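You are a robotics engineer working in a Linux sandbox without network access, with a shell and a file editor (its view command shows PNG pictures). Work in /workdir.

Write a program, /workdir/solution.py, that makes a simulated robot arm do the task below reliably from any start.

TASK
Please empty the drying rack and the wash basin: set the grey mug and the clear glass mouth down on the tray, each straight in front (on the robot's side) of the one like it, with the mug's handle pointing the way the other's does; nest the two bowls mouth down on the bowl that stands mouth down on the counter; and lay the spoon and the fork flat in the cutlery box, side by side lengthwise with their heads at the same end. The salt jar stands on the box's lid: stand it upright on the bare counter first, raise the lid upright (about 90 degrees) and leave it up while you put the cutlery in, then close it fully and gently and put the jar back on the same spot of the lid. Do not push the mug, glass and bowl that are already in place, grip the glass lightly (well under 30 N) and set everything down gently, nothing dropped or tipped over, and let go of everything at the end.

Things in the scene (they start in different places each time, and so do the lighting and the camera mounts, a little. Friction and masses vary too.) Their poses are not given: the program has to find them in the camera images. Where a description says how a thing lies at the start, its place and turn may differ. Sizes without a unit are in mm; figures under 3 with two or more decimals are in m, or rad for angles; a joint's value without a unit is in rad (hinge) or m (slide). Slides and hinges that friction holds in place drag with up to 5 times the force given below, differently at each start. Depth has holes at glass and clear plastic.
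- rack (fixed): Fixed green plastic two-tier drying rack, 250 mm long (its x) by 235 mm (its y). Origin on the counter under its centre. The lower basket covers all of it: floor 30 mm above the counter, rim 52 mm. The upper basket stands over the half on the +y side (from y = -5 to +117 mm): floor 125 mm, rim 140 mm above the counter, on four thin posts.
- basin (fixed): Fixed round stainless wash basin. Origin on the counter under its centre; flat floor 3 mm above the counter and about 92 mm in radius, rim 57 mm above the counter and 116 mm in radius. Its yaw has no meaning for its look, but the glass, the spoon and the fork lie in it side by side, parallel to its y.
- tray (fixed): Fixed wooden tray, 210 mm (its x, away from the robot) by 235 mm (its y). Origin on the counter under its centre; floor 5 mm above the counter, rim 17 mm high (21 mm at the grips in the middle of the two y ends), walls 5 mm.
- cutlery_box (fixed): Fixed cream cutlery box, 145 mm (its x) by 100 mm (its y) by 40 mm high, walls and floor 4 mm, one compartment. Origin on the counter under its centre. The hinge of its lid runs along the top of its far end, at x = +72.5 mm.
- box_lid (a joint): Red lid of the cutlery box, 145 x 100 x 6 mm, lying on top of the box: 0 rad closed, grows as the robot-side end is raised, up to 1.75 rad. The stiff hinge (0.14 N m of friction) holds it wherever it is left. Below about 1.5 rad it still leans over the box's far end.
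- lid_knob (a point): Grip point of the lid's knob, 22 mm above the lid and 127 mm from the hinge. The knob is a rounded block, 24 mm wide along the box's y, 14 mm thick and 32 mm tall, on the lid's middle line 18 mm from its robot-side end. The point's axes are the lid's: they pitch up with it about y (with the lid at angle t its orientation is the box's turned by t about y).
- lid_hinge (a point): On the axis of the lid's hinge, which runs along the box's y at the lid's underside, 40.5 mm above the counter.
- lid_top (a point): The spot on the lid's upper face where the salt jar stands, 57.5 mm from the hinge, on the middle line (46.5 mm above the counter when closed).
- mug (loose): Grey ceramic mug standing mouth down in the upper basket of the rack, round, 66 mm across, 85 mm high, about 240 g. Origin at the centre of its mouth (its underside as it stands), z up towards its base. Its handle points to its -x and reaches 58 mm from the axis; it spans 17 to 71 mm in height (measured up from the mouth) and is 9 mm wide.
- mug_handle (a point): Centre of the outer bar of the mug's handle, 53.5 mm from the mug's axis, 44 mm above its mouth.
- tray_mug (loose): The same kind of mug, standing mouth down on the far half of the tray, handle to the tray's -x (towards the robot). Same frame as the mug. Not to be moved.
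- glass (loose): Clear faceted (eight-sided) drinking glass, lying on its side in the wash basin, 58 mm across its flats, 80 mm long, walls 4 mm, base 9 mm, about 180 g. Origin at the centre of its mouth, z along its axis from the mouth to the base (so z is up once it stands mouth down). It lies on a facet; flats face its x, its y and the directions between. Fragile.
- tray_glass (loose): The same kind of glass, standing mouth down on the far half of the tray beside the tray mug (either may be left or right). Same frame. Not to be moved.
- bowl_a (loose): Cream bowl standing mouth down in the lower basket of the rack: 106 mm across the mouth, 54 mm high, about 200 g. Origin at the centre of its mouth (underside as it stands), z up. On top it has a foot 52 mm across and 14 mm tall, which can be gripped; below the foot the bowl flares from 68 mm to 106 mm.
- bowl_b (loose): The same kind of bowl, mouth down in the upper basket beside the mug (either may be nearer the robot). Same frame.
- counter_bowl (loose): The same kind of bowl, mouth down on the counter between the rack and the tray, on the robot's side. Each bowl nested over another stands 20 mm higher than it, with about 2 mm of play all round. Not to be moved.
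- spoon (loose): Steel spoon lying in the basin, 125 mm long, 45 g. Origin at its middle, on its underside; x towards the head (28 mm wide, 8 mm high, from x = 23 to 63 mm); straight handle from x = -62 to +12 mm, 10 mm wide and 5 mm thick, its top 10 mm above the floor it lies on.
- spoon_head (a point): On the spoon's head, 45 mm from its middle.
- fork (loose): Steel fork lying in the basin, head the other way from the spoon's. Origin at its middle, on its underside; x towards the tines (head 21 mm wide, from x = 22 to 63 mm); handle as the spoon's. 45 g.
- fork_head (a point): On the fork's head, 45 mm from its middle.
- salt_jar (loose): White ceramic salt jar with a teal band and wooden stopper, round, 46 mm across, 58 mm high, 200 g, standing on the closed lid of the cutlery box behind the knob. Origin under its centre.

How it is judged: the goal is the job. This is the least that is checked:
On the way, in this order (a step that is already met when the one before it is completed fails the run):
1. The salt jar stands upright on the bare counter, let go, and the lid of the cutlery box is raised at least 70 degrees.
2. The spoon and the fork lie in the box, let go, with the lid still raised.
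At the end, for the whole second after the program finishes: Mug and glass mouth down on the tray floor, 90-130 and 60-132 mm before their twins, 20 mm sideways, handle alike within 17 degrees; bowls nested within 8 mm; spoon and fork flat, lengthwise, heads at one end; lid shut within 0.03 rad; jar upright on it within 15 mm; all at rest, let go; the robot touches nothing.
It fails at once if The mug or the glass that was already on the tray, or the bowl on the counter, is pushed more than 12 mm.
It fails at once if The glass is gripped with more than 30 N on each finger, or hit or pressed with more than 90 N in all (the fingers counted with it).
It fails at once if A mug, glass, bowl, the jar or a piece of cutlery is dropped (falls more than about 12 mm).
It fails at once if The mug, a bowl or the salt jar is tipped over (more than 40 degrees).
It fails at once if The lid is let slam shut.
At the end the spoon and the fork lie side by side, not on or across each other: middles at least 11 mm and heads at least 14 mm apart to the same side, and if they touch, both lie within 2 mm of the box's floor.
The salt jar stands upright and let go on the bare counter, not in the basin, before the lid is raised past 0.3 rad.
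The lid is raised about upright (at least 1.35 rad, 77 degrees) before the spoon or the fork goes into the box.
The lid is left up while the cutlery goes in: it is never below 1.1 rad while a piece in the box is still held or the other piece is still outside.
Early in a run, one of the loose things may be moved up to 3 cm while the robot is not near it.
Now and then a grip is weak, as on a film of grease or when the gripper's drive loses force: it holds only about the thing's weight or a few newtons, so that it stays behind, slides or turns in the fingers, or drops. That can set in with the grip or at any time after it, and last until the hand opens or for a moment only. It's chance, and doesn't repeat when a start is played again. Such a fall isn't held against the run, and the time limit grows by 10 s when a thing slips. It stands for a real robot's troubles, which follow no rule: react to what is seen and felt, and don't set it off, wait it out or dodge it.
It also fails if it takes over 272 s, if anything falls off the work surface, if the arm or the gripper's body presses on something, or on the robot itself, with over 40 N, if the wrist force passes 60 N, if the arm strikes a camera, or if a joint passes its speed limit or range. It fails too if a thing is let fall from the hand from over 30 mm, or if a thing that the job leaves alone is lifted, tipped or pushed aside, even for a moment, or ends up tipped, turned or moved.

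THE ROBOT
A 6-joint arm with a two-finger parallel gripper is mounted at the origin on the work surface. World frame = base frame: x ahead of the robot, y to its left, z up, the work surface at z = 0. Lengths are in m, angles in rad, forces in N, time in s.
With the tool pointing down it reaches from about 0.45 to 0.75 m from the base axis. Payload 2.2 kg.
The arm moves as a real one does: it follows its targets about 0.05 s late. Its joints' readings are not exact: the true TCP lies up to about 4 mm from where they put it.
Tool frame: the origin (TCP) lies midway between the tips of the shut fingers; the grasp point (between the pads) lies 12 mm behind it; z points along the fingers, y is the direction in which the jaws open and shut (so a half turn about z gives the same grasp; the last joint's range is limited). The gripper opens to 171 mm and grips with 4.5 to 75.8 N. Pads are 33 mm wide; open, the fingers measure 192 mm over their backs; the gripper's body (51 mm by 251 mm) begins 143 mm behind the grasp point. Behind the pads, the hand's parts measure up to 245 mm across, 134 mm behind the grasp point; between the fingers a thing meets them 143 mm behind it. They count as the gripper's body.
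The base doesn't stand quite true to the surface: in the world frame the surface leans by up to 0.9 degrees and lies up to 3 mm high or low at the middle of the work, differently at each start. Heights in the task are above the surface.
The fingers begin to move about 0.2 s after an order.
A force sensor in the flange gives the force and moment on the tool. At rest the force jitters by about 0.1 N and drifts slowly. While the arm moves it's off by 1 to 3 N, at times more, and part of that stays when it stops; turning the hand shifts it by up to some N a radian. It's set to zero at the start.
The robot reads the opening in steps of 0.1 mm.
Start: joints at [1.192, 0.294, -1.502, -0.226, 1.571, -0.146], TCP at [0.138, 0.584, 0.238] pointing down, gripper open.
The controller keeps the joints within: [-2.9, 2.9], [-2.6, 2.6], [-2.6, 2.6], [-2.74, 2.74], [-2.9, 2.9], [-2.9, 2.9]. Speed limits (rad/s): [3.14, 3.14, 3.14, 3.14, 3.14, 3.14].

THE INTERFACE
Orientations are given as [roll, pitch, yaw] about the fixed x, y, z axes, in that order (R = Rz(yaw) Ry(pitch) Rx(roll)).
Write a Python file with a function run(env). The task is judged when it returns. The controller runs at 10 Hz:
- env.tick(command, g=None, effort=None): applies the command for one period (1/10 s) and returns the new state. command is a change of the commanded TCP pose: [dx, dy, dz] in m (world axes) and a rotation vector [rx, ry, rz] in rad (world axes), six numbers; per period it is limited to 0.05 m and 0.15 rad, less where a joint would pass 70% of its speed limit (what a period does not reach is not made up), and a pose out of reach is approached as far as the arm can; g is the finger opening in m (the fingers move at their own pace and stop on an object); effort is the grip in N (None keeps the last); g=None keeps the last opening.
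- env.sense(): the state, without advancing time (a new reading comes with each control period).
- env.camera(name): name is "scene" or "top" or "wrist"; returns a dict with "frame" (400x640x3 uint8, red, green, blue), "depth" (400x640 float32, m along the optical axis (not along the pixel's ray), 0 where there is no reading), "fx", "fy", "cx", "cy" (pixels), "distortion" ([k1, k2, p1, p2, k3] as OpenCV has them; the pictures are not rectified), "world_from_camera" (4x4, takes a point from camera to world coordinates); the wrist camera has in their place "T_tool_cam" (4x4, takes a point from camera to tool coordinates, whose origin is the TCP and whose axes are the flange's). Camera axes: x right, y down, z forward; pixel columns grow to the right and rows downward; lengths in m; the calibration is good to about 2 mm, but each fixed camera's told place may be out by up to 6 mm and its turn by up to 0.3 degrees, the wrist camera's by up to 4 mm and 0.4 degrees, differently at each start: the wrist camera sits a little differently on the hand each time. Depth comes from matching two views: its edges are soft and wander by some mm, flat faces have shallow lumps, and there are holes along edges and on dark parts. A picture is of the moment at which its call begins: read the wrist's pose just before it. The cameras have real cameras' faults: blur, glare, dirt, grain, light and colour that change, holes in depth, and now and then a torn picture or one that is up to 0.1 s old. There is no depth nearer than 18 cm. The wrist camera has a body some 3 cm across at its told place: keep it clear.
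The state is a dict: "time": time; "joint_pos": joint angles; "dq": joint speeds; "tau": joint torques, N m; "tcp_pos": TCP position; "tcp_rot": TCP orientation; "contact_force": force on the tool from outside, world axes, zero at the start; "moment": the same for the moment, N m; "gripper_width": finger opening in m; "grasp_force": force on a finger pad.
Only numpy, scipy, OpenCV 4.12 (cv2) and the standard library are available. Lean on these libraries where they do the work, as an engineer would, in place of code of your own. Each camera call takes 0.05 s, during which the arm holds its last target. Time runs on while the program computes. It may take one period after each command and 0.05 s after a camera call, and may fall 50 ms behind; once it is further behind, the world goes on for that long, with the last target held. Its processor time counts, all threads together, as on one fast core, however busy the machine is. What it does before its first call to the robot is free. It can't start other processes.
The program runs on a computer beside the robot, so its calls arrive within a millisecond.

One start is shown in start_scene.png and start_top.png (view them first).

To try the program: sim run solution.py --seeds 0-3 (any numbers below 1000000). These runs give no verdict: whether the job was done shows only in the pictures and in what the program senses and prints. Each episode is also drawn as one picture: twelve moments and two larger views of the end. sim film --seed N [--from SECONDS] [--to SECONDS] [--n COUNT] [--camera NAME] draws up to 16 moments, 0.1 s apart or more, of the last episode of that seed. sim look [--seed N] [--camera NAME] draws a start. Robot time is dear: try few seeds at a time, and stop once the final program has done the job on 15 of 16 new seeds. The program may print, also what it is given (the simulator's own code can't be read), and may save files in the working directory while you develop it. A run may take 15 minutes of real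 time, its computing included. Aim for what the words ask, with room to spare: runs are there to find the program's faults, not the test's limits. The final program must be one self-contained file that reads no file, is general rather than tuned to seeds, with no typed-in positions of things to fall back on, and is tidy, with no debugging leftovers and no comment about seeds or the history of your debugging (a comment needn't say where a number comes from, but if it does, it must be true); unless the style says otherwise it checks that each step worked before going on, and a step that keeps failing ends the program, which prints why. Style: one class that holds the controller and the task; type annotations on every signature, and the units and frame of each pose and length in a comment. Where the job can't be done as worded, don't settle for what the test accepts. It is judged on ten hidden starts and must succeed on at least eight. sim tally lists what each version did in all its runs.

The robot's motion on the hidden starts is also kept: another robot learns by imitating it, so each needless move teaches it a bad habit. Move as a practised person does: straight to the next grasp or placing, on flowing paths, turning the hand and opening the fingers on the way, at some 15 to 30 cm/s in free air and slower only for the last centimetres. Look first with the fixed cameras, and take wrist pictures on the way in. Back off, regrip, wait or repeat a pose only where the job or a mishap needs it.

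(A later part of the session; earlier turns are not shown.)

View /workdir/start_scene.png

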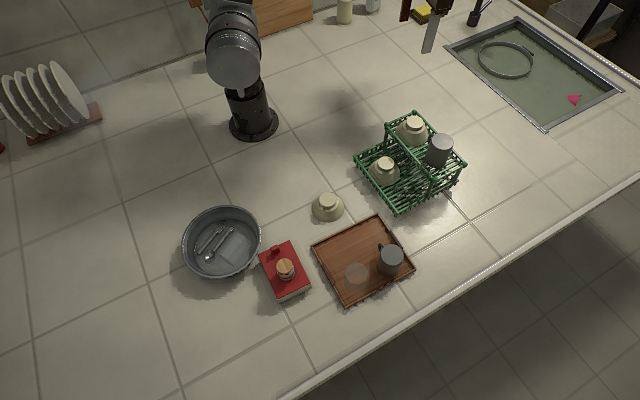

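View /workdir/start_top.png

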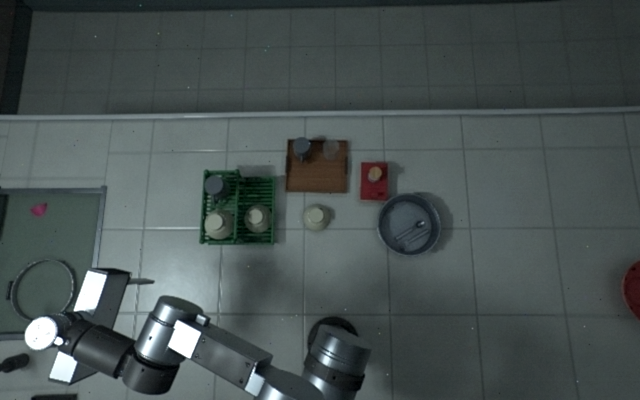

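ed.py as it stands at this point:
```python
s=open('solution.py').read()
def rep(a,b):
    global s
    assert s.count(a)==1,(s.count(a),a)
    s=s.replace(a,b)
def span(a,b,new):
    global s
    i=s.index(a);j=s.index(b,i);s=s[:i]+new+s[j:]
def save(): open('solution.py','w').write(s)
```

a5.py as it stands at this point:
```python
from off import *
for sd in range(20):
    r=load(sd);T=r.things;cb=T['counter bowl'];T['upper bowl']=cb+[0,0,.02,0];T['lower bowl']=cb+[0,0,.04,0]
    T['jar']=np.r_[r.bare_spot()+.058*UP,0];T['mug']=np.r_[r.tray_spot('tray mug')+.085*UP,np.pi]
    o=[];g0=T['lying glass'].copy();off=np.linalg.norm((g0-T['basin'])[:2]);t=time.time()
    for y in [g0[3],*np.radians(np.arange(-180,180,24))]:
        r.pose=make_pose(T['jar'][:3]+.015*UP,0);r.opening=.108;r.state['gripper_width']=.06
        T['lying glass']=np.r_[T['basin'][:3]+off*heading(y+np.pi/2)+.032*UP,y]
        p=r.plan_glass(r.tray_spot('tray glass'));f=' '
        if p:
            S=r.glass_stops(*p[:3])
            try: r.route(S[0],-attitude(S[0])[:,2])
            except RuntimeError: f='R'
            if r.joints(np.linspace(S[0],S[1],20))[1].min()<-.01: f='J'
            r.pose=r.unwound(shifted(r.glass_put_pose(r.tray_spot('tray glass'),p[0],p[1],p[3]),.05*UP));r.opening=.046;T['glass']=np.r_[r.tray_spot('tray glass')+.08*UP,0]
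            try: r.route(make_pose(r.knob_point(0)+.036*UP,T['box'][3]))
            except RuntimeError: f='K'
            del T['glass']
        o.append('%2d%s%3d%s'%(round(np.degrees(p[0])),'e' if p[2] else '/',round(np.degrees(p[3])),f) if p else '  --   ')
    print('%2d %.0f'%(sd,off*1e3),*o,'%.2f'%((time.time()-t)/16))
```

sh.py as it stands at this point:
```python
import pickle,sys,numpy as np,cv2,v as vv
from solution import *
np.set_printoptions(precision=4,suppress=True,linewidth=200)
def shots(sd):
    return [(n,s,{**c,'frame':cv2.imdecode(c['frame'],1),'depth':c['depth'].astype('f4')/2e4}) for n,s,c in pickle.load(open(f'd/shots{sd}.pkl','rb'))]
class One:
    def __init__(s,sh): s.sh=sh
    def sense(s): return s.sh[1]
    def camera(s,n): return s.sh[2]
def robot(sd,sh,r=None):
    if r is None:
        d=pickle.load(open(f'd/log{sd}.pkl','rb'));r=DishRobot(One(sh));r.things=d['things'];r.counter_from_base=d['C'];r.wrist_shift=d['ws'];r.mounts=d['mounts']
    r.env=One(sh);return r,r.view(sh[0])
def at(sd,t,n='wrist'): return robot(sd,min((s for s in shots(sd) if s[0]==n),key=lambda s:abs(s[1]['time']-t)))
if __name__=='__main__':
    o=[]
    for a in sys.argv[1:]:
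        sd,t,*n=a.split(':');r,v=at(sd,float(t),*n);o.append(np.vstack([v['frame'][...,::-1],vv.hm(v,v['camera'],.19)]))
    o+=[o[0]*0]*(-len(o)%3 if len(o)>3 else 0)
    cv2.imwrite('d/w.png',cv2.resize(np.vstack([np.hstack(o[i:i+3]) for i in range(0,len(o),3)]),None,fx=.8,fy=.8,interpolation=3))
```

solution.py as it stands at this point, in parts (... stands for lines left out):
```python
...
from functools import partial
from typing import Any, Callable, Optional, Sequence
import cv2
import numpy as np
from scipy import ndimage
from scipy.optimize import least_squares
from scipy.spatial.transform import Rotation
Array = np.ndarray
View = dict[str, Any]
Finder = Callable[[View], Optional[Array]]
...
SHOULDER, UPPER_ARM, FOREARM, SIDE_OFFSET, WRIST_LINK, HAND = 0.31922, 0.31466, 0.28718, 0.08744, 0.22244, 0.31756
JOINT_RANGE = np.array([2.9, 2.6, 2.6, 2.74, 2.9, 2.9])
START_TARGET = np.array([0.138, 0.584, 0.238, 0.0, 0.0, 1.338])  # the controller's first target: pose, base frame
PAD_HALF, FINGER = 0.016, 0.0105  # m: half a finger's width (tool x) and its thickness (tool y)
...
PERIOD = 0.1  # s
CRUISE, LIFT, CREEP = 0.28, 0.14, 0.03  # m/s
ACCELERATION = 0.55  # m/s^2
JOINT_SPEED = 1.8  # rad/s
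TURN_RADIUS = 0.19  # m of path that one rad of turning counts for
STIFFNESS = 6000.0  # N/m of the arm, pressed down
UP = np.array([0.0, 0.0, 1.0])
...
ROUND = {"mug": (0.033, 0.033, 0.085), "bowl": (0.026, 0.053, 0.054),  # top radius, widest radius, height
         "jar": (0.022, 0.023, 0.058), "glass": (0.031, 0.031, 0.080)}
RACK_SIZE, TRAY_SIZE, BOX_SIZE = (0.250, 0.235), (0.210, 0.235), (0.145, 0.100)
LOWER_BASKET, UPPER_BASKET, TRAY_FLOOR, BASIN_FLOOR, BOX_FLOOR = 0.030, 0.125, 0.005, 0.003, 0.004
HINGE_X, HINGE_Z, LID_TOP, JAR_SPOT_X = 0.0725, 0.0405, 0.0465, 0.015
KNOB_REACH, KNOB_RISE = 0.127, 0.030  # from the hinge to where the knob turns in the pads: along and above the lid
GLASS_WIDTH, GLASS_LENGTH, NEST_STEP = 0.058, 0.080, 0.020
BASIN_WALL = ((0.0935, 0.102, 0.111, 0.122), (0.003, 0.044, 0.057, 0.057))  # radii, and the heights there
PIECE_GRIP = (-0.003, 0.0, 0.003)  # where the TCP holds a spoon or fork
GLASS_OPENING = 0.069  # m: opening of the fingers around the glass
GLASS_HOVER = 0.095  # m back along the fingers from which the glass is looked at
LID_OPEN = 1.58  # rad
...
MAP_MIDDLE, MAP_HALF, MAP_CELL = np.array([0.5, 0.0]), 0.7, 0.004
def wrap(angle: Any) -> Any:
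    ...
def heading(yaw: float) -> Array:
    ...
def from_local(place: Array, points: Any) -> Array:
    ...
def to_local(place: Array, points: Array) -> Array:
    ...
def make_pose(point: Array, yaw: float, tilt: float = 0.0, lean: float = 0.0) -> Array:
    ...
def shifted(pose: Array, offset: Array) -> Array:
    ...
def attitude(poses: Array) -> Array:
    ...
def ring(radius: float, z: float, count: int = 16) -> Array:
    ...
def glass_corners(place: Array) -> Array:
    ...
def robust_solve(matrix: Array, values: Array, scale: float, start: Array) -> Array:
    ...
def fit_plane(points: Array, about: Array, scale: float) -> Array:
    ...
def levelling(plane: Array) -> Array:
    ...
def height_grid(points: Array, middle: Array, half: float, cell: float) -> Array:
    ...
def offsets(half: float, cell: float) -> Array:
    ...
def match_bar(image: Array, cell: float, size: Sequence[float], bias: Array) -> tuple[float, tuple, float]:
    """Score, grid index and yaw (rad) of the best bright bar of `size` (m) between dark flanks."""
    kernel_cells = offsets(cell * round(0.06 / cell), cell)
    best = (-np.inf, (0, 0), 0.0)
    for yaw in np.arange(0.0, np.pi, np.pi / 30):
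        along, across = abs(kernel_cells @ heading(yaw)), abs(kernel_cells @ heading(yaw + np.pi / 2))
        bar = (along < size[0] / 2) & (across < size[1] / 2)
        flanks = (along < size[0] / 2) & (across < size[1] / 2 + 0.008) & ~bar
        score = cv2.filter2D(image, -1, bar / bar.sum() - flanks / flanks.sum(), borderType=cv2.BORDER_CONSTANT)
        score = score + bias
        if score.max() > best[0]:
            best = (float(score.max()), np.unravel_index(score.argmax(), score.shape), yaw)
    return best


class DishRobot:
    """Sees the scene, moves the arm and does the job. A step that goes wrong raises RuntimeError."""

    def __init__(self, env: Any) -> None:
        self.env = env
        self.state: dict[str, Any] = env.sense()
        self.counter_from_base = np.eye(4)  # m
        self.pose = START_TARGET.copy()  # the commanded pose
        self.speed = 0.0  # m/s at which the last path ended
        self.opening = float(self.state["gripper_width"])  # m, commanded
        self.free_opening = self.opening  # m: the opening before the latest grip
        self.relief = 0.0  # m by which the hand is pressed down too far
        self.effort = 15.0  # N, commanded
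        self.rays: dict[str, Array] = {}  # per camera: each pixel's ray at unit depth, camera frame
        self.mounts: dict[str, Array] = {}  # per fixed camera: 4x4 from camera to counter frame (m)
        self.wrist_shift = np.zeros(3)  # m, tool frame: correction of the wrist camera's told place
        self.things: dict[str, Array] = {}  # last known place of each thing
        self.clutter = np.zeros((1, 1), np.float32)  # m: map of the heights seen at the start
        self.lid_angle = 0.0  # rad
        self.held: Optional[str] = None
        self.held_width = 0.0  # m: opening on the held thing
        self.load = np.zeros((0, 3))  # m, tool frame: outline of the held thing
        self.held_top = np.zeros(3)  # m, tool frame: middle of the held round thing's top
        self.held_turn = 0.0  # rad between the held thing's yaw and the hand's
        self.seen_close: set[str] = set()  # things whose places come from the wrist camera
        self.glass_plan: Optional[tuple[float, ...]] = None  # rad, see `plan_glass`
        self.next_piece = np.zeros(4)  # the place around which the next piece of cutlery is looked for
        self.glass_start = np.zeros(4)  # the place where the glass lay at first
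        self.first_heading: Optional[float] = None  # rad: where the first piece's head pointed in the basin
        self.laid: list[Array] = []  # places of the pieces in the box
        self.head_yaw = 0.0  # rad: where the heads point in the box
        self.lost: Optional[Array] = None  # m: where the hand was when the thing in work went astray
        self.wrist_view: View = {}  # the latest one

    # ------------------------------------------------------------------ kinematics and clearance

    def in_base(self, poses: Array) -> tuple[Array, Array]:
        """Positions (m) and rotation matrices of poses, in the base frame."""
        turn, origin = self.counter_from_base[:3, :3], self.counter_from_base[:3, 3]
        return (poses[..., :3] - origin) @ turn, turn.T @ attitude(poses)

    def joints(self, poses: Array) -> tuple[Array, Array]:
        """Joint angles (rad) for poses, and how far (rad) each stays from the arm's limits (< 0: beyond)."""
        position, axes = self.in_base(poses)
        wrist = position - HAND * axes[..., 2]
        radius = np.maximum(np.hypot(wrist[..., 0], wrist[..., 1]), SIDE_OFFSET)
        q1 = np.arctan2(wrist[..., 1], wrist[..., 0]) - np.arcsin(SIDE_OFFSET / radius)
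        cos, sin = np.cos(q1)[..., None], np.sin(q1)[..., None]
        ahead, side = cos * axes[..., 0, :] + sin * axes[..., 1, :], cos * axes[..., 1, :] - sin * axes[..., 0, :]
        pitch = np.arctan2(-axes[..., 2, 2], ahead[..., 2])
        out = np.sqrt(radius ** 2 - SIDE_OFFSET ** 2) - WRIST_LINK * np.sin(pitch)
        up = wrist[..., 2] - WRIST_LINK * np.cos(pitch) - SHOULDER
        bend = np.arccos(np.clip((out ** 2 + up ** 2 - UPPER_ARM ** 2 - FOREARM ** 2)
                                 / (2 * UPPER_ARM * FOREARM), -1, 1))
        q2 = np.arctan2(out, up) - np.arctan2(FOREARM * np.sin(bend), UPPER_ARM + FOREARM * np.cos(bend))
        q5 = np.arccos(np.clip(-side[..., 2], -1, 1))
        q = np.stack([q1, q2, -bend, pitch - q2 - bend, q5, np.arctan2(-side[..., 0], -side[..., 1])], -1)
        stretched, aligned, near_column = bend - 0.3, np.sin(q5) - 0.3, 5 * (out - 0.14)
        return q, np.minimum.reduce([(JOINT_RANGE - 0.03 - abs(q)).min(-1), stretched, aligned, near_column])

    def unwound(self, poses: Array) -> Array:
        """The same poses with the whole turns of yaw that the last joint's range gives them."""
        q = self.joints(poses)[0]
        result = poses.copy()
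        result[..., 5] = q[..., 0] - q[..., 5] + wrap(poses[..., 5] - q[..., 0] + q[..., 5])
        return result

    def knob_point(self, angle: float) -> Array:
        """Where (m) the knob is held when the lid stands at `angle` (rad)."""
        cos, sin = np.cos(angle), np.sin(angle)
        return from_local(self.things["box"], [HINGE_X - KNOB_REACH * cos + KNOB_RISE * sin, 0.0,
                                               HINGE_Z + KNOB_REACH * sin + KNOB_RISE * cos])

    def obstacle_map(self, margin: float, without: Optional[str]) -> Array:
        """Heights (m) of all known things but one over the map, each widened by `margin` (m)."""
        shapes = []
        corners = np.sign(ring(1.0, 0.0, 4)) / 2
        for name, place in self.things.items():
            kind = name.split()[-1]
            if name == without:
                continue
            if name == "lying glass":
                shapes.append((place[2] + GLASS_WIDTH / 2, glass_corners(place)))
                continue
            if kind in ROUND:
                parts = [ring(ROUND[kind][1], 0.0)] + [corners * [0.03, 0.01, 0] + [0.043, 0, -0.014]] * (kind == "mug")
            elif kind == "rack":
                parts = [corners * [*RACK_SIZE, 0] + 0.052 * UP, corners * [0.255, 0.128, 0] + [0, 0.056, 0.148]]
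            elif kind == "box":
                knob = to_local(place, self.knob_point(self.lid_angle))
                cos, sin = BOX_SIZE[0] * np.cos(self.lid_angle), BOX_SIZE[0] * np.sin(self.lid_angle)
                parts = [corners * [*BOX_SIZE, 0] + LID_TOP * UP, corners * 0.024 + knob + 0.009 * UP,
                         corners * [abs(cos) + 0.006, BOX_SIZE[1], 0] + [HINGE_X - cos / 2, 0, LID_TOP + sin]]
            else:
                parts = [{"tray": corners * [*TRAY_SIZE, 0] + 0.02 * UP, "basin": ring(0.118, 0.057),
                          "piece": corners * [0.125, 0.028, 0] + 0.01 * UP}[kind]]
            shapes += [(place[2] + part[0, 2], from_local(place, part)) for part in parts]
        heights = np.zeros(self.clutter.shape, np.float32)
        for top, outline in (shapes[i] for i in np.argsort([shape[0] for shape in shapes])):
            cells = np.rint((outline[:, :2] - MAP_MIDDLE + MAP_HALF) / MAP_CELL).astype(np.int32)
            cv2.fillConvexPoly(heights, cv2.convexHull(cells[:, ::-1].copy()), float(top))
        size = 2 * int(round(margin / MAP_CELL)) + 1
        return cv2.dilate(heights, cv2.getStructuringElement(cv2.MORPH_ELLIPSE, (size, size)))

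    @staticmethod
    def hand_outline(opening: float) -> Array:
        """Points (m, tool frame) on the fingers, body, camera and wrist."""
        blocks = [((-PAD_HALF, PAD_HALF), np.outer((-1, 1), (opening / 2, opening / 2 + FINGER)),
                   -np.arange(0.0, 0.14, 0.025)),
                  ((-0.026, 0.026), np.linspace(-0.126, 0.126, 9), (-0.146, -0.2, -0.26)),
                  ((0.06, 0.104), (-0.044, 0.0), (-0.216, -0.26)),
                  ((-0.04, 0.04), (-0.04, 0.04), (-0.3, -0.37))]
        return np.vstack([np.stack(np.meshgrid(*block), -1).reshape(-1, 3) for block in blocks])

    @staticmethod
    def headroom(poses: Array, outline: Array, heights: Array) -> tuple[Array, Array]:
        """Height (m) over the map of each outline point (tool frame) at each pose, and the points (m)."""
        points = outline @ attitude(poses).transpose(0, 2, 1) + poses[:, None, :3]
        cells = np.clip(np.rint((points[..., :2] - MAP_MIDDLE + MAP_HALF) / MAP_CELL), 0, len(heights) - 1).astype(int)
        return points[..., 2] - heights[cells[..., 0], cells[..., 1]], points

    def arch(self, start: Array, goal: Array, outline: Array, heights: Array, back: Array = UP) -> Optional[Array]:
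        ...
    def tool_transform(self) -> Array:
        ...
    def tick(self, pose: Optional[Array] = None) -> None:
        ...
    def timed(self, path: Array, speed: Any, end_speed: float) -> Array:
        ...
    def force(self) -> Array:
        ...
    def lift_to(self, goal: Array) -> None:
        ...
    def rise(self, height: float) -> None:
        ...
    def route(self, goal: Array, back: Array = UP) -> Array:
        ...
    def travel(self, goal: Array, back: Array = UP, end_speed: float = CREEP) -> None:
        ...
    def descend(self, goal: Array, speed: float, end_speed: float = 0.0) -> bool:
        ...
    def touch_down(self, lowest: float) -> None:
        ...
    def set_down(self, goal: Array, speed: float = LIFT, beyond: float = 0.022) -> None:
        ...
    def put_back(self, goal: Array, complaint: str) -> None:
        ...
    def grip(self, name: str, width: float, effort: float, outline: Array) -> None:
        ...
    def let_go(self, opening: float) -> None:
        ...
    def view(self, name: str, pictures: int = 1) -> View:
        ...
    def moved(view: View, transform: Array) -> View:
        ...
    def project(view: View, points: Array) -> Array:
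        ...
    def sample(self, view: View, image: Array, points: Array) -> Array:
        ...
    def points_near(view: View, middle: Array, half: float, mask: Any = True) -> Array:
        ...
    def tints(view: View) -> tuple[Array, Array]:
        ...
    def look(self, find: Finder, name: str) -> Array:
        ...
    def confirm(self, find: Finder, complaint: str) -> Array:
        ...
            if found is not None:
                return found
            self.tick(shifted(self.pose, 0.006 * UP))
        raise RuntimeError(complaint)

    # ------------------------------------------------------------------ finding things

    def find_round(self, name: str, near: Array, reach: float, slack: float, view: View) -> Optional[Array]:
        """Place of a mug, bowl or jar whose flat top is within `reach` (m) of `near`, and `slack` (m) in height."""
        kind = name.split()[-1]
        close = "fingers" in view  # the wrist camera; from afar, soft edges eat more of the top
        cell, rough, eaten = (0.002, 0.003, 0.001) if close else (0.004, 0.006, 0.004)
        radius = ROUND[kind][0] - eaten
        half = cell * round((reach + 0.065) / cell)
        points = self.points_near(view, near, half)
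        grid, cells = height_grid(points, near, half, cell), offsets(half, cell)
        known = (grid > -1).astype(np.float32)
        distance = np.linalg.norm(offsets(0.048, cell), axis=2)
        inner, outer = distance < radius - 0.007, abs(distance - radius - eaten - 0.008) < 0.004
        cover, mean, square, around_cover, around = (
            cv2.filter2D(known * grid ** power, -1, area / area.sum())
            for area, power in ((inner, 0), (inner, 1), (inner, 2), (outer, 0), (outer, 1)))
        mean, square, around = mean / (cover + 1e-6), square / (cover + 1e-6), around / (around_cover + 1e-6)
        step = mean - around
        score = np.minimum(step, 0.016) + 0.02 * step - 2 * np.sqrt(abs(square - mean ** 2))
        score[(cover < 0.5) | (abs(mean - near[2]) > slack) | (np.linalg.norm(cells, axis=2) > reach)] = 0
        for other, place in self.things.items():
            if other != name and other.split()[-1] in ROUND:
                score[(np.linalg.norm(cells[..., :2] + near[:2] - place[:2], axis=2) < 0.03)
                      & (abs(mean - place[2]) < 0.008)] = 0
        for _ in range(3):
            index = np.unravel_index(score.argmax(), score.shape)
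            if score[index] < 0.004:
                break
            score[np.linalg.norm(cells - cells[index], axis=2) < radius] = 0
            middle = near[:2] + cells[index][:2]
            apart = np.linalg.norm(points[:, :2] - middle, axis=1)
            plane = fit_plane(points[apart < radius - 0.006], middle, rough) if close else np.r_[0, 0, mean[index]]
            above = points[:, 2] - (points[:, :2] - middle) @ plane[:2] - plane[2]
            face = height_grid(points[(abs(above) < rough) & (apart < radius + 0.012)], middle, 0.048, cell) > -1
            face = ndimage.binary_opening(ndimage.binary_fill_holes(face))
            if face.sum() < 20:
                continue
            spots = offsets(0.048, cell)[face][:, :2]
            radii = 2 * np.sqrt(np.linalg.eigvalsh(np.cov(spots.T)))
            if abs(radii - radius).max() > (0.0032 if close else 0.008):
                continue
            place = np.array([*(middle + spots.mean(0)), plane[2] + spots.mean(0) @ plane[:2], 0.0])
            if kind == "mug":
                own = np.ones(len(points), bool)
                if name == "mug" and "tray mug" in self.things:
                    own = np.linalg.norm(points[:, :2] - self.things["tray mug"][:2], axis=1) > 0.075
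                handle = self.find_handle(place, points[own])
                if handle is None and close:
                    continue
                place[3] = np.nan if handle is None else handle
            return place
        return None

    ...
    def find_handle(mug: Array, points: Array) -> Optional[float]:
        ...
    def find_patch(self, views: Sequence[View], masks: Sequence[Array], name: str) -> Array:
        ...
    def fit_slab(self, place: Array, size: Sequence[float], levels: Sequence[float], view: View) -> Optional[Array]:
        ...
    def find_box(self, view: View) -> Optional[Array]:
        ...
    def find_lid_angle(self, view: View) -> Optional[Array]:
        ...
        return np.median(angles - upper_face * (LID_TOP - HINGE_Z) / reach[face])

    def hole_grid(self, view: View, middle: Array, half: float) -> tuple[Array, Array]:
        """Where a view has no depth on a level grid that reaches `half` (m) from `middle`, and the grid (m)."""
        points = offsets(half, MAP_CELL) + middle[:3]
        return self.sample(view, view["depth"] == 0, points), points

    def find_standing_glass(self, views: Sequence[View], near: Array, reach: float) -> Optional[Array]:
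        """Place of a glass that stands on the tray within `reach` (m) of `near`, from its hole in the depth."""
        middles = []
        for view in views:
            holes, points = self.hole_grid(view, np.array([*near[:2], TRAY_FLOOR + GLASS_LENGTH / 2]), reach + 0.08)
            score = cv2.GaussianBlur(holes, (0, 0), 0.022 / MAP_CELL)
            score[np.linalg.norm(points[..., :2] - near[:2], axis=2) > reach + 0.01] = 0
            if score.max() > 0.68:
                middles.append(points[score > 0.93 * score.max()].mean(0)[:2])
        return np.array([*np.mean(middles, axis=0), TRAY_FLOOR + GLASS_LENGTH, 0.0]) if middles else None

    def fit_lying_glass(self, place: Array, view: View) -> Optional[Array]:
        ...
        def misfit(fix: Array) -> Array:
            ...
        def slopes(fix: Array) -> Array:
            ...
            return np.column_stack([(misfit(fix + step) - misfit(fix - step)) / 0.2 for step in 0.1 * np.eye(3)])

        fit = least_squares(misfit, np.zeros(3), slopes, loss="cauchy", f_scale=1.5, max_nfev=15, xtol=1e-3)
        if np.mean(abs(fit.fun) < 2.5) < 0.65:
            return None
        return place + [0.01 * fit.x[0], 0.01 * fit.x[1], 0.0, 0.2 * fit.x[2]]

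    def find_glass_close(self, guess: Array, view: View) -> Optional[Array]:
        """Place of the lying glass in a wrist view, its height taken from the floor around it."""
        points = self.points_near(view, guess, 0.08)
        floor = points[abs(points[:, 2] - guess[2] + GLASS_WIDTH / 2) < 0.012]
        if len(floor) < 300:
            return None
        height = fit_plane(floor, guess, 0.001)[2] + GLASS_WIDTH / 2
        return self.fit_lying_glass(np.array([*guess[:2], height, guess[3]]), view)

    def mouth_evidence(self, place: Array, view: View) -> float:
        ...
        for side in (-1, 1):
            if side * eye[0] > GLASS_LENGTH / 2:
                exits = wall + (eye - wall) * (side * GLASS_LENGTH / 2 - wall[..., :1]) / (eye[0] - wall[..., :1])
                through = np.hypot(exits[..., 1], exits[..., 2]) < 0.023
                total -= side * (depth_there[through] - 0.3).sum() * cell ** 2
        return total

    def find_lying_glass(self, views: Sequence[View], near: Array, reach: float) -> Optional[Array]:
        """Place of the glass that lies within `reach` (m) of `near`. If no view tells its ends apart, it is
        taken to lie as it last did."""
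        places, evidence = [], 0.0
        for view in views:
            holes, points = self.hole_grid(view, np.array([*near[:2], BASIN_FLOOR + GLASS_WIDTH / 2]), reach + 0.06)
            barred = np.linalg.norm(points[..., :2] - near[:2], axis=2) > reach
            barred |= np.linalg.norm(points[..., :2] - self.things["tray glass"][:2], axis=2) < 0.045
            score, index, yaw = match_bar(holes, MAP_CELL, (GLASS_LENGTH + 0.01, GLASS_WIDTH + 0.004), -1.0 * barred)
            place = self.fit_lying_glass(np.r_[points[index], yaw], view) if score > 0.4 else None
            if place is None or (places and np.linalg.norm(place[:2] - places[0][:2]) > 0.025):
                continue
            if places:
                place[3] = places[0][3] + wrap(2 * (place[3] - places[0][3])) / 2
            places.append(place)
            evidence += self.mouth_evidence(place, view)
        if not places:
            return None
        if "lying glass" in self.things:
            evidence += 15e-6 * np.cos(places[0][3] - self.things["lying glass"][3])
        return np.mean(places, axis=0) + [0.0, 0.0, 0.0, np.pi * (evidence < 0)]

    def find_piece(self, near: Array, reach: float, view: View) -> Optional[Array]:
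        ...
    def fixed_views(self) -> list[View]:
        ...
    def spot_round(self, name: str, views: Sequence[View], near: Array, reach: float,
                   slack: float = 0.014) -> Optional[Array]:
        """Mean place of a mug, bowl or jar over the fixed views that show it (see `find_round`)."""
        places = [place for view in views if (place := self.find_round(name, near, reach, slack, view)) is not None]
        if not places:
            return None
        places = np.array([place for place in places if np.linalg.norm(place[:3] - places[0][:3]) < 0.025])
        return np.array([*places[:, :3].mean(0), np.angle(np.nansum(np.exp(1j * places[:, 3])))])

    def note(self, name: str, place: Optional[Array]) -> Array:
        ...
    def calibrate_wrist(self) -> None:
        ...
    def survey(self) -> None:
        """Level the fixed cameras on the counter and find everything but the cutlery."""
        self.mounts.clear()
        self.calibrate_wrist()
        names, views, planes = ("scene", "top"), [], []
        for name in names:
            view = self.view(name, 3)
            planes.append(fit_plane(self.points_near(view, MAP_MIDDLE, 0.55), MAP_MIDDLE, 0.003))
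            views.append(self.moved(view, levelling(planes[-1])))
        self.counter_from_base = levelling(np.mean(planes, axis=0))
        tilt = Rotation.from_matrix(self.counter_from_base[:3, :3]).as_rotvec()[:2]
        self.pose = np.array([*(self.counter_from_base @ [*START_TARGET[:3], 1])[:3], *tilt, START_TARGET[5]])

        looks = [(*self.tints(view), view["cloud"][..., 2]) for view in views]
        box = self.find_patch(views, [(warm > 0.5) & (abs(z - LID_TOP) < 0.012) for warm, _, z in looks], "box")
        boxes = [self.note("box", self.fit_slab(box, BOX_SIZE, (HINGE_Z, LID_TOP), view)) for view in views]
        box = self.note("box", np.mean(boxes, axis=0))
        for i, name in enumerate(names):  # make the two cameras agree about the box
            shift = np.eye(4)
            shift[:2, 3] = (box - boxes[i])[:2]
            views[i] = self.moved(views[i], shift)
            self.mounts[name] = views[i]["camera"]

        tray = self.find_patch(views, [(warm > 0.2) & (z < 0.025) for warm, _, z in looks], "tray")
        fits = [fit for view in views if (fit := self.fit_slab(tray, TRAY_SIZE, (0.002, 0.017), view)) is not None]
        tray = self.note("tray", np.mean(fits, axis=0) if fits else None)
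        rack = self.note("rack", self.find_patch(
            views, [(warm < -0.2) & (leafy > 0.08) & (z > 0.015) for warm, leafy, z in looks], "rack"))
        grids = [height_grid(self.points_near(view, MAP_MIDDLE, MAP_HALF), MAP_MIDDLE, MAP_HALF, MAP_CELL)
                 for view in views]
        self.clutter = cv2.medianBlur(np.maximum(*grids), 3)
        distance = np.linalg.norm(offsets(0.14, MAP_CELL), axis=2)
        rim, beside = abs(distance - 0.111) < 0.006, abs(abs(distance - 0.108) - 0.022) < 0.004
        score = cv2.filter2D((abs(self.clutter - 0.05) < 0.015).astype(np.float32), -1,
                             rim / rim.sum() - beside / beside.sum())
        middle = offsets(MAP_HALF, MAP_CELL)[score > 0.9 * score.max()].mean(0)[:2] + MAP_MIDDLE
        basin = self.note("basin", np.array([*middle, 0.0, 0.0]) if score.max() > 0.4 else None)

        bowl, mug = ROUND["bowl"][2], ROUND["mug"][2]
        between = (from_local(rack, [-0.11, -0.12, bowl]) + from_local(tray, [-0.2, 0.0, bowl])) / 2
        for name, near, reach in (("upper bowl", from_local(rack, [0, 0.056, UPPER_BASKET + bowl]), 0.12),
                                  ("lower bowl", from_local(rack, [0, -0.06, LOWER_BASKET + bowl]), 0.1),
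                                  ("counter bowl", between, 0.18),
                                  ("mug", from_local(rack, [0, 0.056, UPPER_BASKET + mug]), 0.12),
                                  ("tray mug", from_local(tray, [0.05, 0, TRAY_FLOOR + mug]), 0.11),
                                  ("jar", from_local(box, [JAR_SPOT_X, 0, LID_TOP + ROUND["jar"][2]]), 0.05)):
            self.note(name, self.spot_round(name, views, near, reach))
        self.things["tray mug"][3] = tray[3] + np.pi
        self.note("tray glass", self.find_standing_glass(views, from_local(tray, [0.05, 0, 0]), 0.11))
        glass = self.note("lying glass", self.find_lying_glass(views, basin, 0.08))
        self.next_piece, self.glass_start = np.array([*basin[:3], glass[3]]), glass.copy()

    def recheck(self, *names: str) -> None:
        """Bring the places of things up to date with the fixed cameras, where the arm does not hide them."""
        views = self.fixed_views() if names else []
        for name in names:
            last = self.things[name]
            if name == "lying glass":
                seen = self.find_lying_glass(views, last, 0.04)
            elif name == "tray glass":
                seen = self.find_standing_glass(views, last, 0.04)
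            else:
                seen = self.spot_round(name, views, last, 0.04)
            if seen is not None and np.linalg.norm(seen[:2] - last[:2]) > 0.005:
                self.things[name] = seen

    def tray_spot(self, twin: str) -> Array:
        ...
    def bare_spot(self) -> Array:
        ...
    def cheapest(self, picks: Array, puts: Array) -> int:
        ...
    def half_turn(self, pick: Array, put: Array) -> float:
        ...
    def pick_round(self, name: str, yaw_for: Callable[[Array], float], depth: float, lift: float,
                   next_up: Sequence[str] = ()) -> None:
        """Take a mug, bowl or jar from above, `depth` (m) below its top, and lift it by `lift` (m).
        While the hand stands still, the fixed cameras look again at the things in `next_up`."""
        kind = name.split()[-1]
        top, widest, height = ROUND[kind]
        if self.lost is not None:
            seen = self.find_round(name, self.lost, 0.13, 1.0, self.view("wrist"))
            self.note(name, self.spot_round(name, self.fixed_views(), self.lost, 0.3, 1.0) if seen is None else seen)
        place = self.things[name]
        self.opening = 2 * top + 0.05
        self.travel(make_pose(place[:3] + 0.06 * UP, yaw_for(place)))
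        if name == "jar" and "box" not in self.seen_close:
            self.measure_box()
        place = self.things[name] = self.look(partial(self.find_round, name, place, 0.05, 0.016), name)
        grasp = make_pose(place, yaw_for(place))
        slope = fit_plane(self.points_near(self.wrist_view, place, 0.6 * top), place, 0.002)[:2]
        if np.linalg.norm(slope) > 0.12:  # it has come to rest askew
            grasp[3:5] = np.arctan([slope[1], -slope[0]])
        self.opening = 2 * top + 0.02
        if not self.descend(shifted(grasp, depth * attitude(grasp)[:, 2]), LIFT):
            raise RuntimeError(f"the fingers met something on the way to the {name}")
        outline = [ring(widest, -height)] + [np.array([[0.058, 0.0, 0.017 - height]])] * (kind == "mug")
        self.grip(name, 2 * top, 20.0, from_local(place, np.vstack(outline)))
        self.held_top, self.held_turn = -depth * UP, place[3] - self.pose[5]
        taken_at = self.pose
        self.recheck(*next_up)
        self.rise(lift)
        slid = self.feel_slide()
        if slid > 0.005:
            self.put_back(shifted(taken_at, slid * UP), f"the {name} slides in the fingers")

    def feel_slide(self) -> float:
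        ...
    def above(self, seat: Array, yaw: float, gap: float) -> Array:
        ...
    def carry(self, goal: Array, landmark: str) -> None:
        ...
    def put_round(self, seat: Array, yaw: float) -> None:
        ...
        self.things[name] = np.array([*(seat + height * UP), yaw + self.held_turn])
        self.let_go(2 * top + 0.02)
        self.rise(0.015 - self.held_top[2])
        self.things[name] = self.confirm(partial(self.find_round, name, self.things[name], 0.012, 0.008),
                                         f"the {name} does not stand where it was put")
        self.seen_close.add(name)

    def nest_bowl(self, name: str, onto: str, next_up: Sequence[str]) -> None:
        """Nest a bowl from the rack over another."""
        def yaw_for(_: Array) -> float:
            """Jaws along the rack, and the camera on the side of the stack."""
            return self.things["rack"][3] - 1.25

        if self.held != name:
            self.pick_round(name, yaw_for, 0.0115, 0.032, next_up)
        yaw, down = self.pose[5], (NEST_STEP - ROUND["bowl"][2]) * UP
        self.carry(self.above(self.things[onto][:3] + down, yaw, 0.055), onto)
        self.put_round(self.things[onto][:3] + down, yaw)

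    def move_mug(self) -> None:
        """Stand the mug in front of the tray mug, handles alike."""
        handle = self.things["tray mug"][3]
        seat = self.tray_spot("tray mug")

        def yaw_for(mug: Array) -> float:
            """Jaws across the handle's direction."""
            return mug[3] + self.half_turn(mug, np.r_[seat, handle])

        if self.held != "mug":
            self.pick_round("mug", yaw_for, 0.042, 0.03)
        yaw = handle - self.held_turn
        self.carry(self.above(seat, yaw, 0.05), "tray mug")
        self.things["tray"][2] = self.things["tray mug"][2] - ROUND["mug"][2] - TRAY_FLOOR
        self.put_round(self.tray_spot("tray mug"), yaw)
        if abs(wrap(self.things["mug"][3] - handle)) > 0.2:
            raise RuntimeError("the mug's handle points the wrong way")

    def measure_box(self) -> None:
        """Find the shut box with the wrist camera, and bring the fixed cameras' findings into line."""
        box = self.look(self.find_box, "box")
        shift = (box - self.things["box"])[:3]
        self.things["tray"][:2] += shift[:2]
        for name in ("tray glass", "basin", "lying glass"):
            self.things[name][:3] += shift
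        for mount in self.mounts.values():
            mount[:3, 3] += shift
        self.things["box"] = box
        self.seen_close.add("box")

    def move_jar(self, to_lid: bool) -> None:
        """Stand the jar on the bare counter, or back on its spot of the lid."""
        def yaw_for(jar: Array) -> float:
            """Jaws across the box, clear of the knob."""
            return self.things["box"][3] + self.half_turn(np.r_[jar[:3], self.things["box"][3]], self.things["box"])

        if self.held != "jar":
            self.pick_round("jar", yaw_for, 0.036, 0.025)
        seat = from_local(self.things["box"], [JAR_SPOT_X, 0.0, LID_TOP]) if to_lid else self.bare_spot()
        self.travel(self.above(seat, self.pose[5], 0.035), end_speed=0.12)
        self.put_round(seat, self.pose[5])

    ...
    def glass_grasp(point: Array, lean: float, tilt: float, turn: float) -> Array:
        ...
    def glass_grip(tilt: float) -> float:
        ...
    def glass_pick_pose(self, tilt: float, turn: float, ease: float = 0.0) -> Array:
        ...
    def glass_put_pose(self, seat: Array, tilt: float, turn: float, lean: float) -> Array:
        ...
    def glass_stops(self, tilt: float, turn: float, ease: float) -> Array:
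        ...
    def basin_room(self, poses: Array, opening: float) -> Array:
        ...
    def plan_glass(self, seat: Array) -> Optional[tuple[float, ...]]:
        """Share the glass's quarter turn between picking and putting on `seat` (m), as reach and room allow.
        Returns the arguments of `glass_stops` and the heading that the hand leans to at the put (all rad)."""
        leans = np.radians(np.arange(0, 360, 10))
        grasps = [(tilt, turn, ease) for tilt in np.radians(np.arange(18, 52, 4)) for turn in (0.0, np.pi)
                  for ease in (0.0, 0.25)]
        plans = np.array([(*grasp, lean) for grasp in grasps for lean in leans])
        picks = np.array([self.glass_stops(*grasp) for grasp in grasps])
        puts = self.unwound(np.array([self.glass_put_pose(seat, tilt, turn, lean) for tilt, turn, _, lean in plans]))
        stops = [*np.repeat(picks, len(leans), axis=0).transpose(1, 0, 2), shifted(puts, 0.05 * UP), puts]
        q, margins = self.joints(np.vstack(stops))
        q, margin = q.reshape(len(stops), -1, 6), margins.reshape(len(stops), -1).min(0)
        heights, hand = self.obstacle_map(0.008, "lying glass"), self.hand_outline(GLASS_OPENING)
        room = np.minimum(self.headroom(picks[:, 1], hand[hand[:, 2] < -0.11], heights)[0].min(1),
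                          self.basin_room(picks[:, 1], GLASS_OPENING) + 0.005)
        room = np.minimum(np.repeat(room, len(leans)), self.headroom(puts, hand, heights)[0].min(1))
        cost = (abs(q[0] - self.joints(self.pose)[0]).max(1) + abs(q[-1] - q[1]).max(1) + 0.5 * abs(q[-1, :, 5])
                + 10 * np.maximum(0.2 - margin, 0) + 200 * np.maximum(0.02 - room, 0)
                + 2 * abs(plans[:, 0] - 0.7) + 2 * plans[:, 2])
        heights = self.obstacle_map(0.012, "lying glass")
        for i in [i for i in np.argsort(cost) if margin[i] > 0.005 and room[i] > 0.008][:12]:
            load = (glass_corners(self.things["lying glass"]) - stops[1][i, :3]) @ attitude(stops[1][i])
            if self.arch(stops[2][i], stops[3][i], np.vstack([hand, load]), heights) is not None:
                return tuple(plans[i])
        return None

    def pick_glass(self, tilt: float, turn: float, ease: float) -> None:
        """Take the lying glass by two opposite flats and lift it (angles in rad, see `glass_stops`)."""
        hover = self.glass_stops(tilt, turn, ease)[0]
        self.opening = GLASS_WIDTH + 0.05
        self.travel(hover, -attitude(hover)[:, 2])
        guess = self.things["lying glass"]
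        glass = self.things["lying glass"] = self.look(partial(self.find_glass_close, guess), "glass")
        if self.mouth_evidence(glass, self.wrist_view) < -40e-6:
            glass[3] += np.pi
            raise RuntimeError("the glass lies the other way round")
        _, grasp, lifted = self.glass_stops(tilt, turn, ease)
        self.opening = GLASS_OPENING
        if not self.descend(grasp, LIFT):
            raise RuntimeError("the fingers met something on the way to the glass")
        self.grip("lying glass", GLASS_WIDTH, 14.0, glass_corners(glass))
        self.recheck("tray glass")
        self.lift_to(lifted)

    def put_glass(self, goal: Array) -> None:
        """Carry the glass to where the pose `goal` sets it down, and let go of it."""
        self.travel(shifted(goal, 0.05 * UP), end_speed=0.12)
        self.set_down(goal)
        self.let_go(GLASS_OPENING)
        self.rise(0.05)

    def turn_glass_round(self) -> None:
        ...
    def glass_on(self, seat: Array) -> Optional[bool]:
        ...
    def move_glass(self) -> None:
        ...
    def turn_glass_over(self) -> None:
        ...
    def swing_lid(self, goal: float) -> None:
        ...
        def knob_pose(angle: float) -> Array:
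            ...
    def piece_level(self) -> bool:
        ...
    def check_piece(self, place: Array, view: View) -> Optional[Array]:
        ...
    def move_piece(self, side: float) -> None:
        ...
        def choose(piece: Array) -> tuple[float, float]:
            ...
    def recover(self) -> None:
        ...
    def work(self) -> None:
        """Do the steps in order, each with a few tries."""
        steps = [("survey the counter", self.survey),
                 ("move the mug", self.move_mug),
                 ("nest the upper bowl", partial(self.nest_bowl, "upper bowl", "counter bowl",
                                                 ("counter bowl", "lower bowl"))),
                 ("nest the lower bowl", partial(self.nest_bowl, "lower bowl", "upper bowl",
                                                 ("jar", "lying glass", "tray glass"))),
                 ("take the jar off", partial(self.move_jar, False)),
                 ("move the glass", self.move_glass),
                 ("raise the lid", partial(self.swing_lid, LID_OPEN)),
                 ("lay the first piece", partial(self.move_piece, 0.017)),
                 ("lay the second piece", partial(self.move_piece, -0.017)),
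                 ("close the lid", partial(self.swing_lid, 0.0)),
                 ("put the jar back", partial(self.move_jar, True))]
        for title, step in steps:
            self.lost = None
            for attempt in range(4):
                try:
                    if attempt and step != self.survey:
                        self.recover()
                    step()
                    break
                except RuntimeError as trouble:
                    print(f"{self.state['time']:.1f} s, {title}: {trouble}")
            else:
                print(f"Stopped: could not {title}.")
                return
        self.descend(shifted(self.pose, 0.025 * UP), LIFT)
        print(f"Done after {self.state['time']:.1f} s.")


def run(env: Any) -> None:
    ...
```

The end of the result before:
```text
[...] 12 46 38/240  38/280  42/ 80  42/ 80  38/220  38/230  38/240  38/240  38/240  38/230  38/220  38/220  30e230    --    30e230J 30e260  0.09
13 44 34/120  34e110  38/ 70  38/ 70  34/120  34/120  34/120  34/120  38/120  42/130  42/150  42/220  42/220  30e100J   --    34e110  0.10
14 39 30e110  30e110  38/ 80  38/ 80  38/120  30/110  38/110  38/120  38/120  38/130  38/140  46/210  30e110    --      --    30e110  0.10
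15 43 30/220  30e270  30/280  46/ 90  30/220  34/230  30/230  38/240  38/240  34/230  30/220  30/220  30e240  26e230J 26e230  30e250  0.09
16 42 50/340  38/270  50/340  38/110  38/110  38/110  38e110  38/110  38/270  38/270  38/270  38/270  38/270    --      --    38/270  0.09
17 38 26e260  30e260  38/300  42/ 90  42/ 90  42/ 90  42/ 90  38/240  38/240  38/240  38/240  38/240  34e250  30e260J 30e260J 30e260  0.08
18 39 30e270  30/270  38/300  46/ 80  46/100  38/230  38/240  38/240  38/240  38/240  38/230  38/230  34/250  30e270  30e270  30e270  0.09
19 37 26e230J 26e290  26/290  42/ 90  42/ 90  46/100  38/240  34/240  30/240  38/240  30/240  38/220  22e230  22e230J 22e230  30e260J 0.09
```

```bash
cd /workdir; python3 - <<'E'
from ed import *
rep('''        heights, hand = self''','''        midway = self.joints((picks[:, 0] + picks[:, 1]) / 2)[1]
        margin = np.minimum(margin, np.repeat(midway, len(leans)) + 0.005)
        heights, hand = self''')
save()
E
sed -i "s/;cb=T\['counter bowl'\].*//; s/;T\['mug'\]=np.r_.*//" a5.py; OMP_NUM_THREADS=1 python3 a5.py
cat > a9.py <<'E'
from sh import *
import glob
for f in sorted(glob.glob('d/log*.pkl')):
    d=pickle.load(open(f,'rb'));first={};o=[]
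    for t,n,a,p in d['ev']:
        k={'find_round':a[0] if a else 0,'find_standing_glass':'tg','find_lying_glass':'g','find_glass_close':'g'}.get(n)
        if n=='grip': first[a[0]]=None
        if k is None or not isinstance(p,np.ndarray): continue
        if k not in first: first[k]=p
        elif first[k] is not None and np.linalg.norm((p-first[k])[:2])>.011: o.append((round(t,1),k,((p-first[k])[:2]*1e3).round()));first[k]=p
    print(f,o)
E
python3 a9.py
```

```text
 0 39 18e 90  18/ 90  34/ 70  34/ 60  30/110  30/100  30/100  30/110  30/230  34/230  30/130  30/230  30/220  18e 90    --    18e 90  0.09
 1 39 38/220  34/280  42/ 70  42/ 70  30/230  38/110  30/240  30/240  38/250  30/240  30/230  38/220  22e240    --    18e240  22e240  0.08
 2 45 38/250  34/280  34/300  34/300  38/240  30/240  34/250  30/250  30/250  34/250  30/240  34/230  30/230  22e250  22e250  26e250  0.08
 3 46 38/100  38/ 80  38/ 60  38/ 70  38/100  38/100  38/100  38/100  38/240  38/240  38/130  38/230  34e240    --    26e240  26e250  0.09
 4 45 30/240  34/280  38/300  38/220  30/230  34/240  30e240  30e240  34/250  30/240  30/230  38/220  38/220  30e260  30e260  30e260  0.08
 5 44 34/110  30/270  34/ 70  34/ 70  30/120  34/110  34e110  30/240  30/240  34/240  34/140  34/240  30/260  26e250  26e250  30e260  0.10
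 6 42 26/130  34/ 90  34/ 70  34/ 60  30/110  34/100  34/100  34/100  30/110  38/240  26/130  34/220  34/220  34e220  26e100  26e100  0.08
 7 41 34/ 60  34/ 80  38/ 60  34/ 60  30/110  30/100  30/100  34/230  30/230  26/120  30/210  30/210  22/210  26e100  26e100  26e100  0.09
 8 40 26/250  34/280  30/ 70  30/ 70  30/120  30/110  30e110  30e120  30/120  26/250  26/250  26/250  34/260  34e250  30e120  34e260  0.08
 9 43 30/130  38/100  42/ 70  42/ 70  38/120  38/110  34/110  30/240  30/240  30/240  30/230  30/220  30/220  26e230  26e230  30e130  0.08
10 42 38/ 60  34/ 90  38/ 60  38/ 70  30/110  30/110  30/110  30/110  38/240  30/240  26/130  30/240  22/230  18e230    --    22e120  0.08
11 46 34/100  34/ 80  38/ 60  38/ 70  38/100  38/ 90  34/100  38/100  38/240  38/240  38/240  38/230  26e230    --      --    30e 90  0.08
12 46 38/100  38/ 80  38/ 70  38/ 70  38/110  38/100  38/100  38/240  38/240  38/230  38/220  38/210  30e210    --      --    30e100  0.08
13 44 38/120  26e260  38/ 70  38/ 70  34/130  38/110  38/110  38/250  34/250  30/240  30/230  30/230  26e260  22e240  26e250  26e260  0.08
14 39 26e250  30e130  38/ 80  38/ 80  30/130  30/120  30/120  30/120  34/250  30/240  30/230  38/220  18/230  18e230  18e230  26e250  0.08
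15 43 30/220  30e270  38/ 60  38/ 70  30/110  30/110  30/110  30/110  22/130  26/130  30/220  30/220  22e220  22e220  22e220  30e250  0.09
16 42 38/310  34/290  38/310  38/310  42/110  38/250  34/250  38/250  34/250  30/250  30/250  26/260  26e240  26e240  26e240  34e260  0.08
17 38 26e260  34/ 80  38/ 60  38/ 70  30/110  30/100  34/100  30/110  26/120  26/120  34/130  38/240  38/240  26e260  26e260  30e110  0.09
18 39 26e100  34/ 90  34/ 70  34/ 60  30/110  34/100  30/110  30/110  38/240  38/240  26/130  38/230  34/250  26e100  26e100  26e100  0.09
19 37 22e230  26e290  38/ 60  34/ 70  30/120  30/110  34/110  30/120  30/240  26/130  38/140  38/220  22e230  22e230J 22e230  22e230  0.08
d/log0.pkl []
d/log1.pkl [(33.9, 'g', array([ -3., -16.]))]
d/log14.pkl []
d/log18.pkl []
d/log2.pkl [(36.6, 'tray mug', array([-11.,  -6.]))]
d/log20.pkl []
d/log21.pkl []
d/log22.pkl []
d/log23.pkl []
d/log24.pkl []
d/log25.pkl []
d/log26.pkl []
d/log27.pkl []
d/log3.pkl []
d/log8.pkl []
```

```bash
cd /workdir; python3 - <<'E'
from ed import *
span("    @staticmethod\n    def headroom(","        cells = np.clip(np.rint((points[..., :2] - MAP",'''    def wrist_outline(self, poses: Array) -> Array:
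        """Points (m) on the underside of the wrist link and the fourth joint's housing, for each pose."""
        q = self.joints(poses)[0]
        ahead, side = (np.column_stack([np.cos(a), np.sin(a), 0 * a]) for a in (q[:, 0], q[:, 0] + np.pi / 2))
        pitch = q[:, 1:2] - q[:, 2:3] + q[:, 3:4]
        link = -WRIST_LINK * (np.sin(pitch) * ahead + np.cos(pitch) * UP)
        spots = [share * link + y * side - 0.04 * UP for share in (0.2, 0.4, 0.6, 0.8) for y in (-0.03, 0.03)]
        spots += [link + x * ahead + y * side - 0.052 * UP for x in (-0.04, 0.04) for y in (-0.135, -0.08, -0.025, 0.03)]
        return np.stack(spots, 1) + (poses[:, :3] - HAND * attitude(poses)[..., 2])[:, None]

    def headroom(self, poses: Array, outline: Array, heights: Array) -> tuple[Array, Array]:
        """Heights (m) over the map, at each pose, of an outline's points (tool frame) and the wrist's; and
        those points (m)."""
        points = np.hstack([outline @ attitude(poses).transpose(0, 2, 1) + poses[:, None, :3],
                            self.wrist_outline(poses)])
''')
span('''        self.things["tray"][:2] += shift[:2]''','''        for mount in''','''        for place in self.things.values():
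            place[:3] += shift
''')
rep('''                self.things[name] = seen
''','''                last[:2] = seen[:2]
                if name != "tray mug":
                    last[3] = seen[3]
''')
rep('''yaw_for, 0.036, 0.025)''','''yaw_for, 0.036, 0.025,
                            ("mug", "tray mug") if to_lid else ("lying glass", "tray glass"))''')
rep("yaw_for, 0.042, 0.03)",'yaw_for, 0.042, 0.03, ("upper bowl",))')
rep("next_up: Sequence[str] = ())","next_up: Sequence[str])")
span('''                 ("move the mug"''','''                 ("take the jar off''','')
rep('''partial(self.move_jar, True))]''','''partial(self.move_jar, True)),
                 ("move the mug", self.move_mug),
                 ("nest the upper bowl", partial(self.nest_bowl, "upper bowl", "counter bowl",
                                                 ("counter bowl", "lower bowl"))),
                 ("nest the lower bowl", partial(self.nest_bowl, "lower bowl", "upper bowl", ()))]''')
rep('''        self.set_down(goal)
''','''        self.set_down(shifted(goal, 0.002 * UP))
''')
save()
E
OMP_NUM_THREADS=1 python3 a5.py
```

```text
 0 39 18e 90  18/ 90  34/ 70  34/ 60  30/110  30/100  30/100  30/110  30/230  34/230  30/130  30/230  30/220  18e 90    --    18e 90  0.11
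 1 39 38/220  34/280  42/ 70  42/ 70  30/230  38/110  30/240  30/240  38/250  30/240  30/230  38/220  22e240    --    18e240  22e240  0.10
 2 45 38/250  34/280  34/300  34/300  38/240  30/240  34/250  30/250  30/250  34/250  30/240  34/230  30/230  22e250  22e250  26e250  0.10
 3 46 38/100  38/ 80  38/ 60  38/ 70  38/100  38/100  38/100  38/100  38/240  38/240  38/130  38/230  34e240    --    26e240  26e250  0.11
 4 45 30/240  34/280  38/300  38/220  30/230  34/240  30e240  30e240  34/250  30/240  30/230  38/220  38/220  30e260  30e260  30e260  0.10
 5 44 34/110  30/270  34/ 70  34/ 70  30/120  34/110  34e110  30/240  30/240  34/240  34/140  34/240  30/260  26e250  26e250  30e260  0.09
 6 42 34/220  34/ 90  34/ 70  34/ 60  30/110  34/100  34/100  34/100  30/110  38/240  34/220  34/220  34/220  34e220  26e100  26e100  0.10
 7 41 34/ 60  34/ 80  38/ 60  34/ 60  30/110  30/100  30/100  34/230  30/230  38/230  30/210  30/210  26e210  26e100  26e100  26e100  0.10
 8 40 26/250  34/280  30/ 70  30/ 70  30/120  30/110  30e110  30e120  30/120  26/250  26/250  26/250  34/260  34e250  30e120  34e260  0.11
 9 43 30/130  38/100  42/ 70  42/ 70  38/120  38/110  34/110  30/240  30/240  30/240  30/230  30/220  30/220  26e230  26e230  30e130  0.10
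10 42 38/ 60  34/ 90  38/ 60  38/ 70  30/110  30/110  30/110  30/110  38/240  30/240  30/130  30/240  22/230  18e230    --    22e120  0.11
11 46 34/100  34/ 80  38/ 60  38/ 70  38/100  38/ 90  34/100  38/100  38/240  38/240  38/240  38/230  26e230    --      --    30e 90  0.10
12 46 38/100  38/ 80  38/ 70  38/ 70  38/110  38/100  38/100  38/240  38/240  38/230  38/220  38/210  30e210    --      --    30e100  0.10
13 44 38/120  26e260  38/ 70  38/ 70  34/130  38/110  38/110  38/250  34/250  30/240  30/230  30/230  26e260  22e240  26e250  26e260  0.10
14 39 26e250  30e130  38/ 80  38/ 80  30/130  30/120  30/120  30/120  34/250  30/240  30/230  38/220  26e230  22e240  22e230  26e250  0.10
15 43 30/220  30e270  38/ 60  38/ 70  30/110  30/110  30/110  30/110  38/240  34/230  30/220  30/220  22e220  22e220  22e220  30e250  0.10
16 42 38/310  34/290  38/310  38/310  42/110  38/250  34/250  38/250  34/250  30/250  30/250  26/260  26e240  26e240  26e240  34e260  0.10
17 38 26e260  34/ 80  38/ 60  38/ 70  30/110  30/100  34/100  30/110  26/120  26/120  34/130  38/240  38/240  26e260  26e260  30e110  0.10
18 39 26e100  34/ 90  34/ 70  34/ 60  30/110  34/100  30/110  30/110  38/240  38/240  30/130  38/230  34/250  26e100  26e100  26e100  0.09
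19 37 22e230  26e290  38/ 60  34/ 70  30/120  30/110  34/110  30/120  30/240  26/130  38/140  38/220  22e230  22e230J 22e230  22e230  0.10
```

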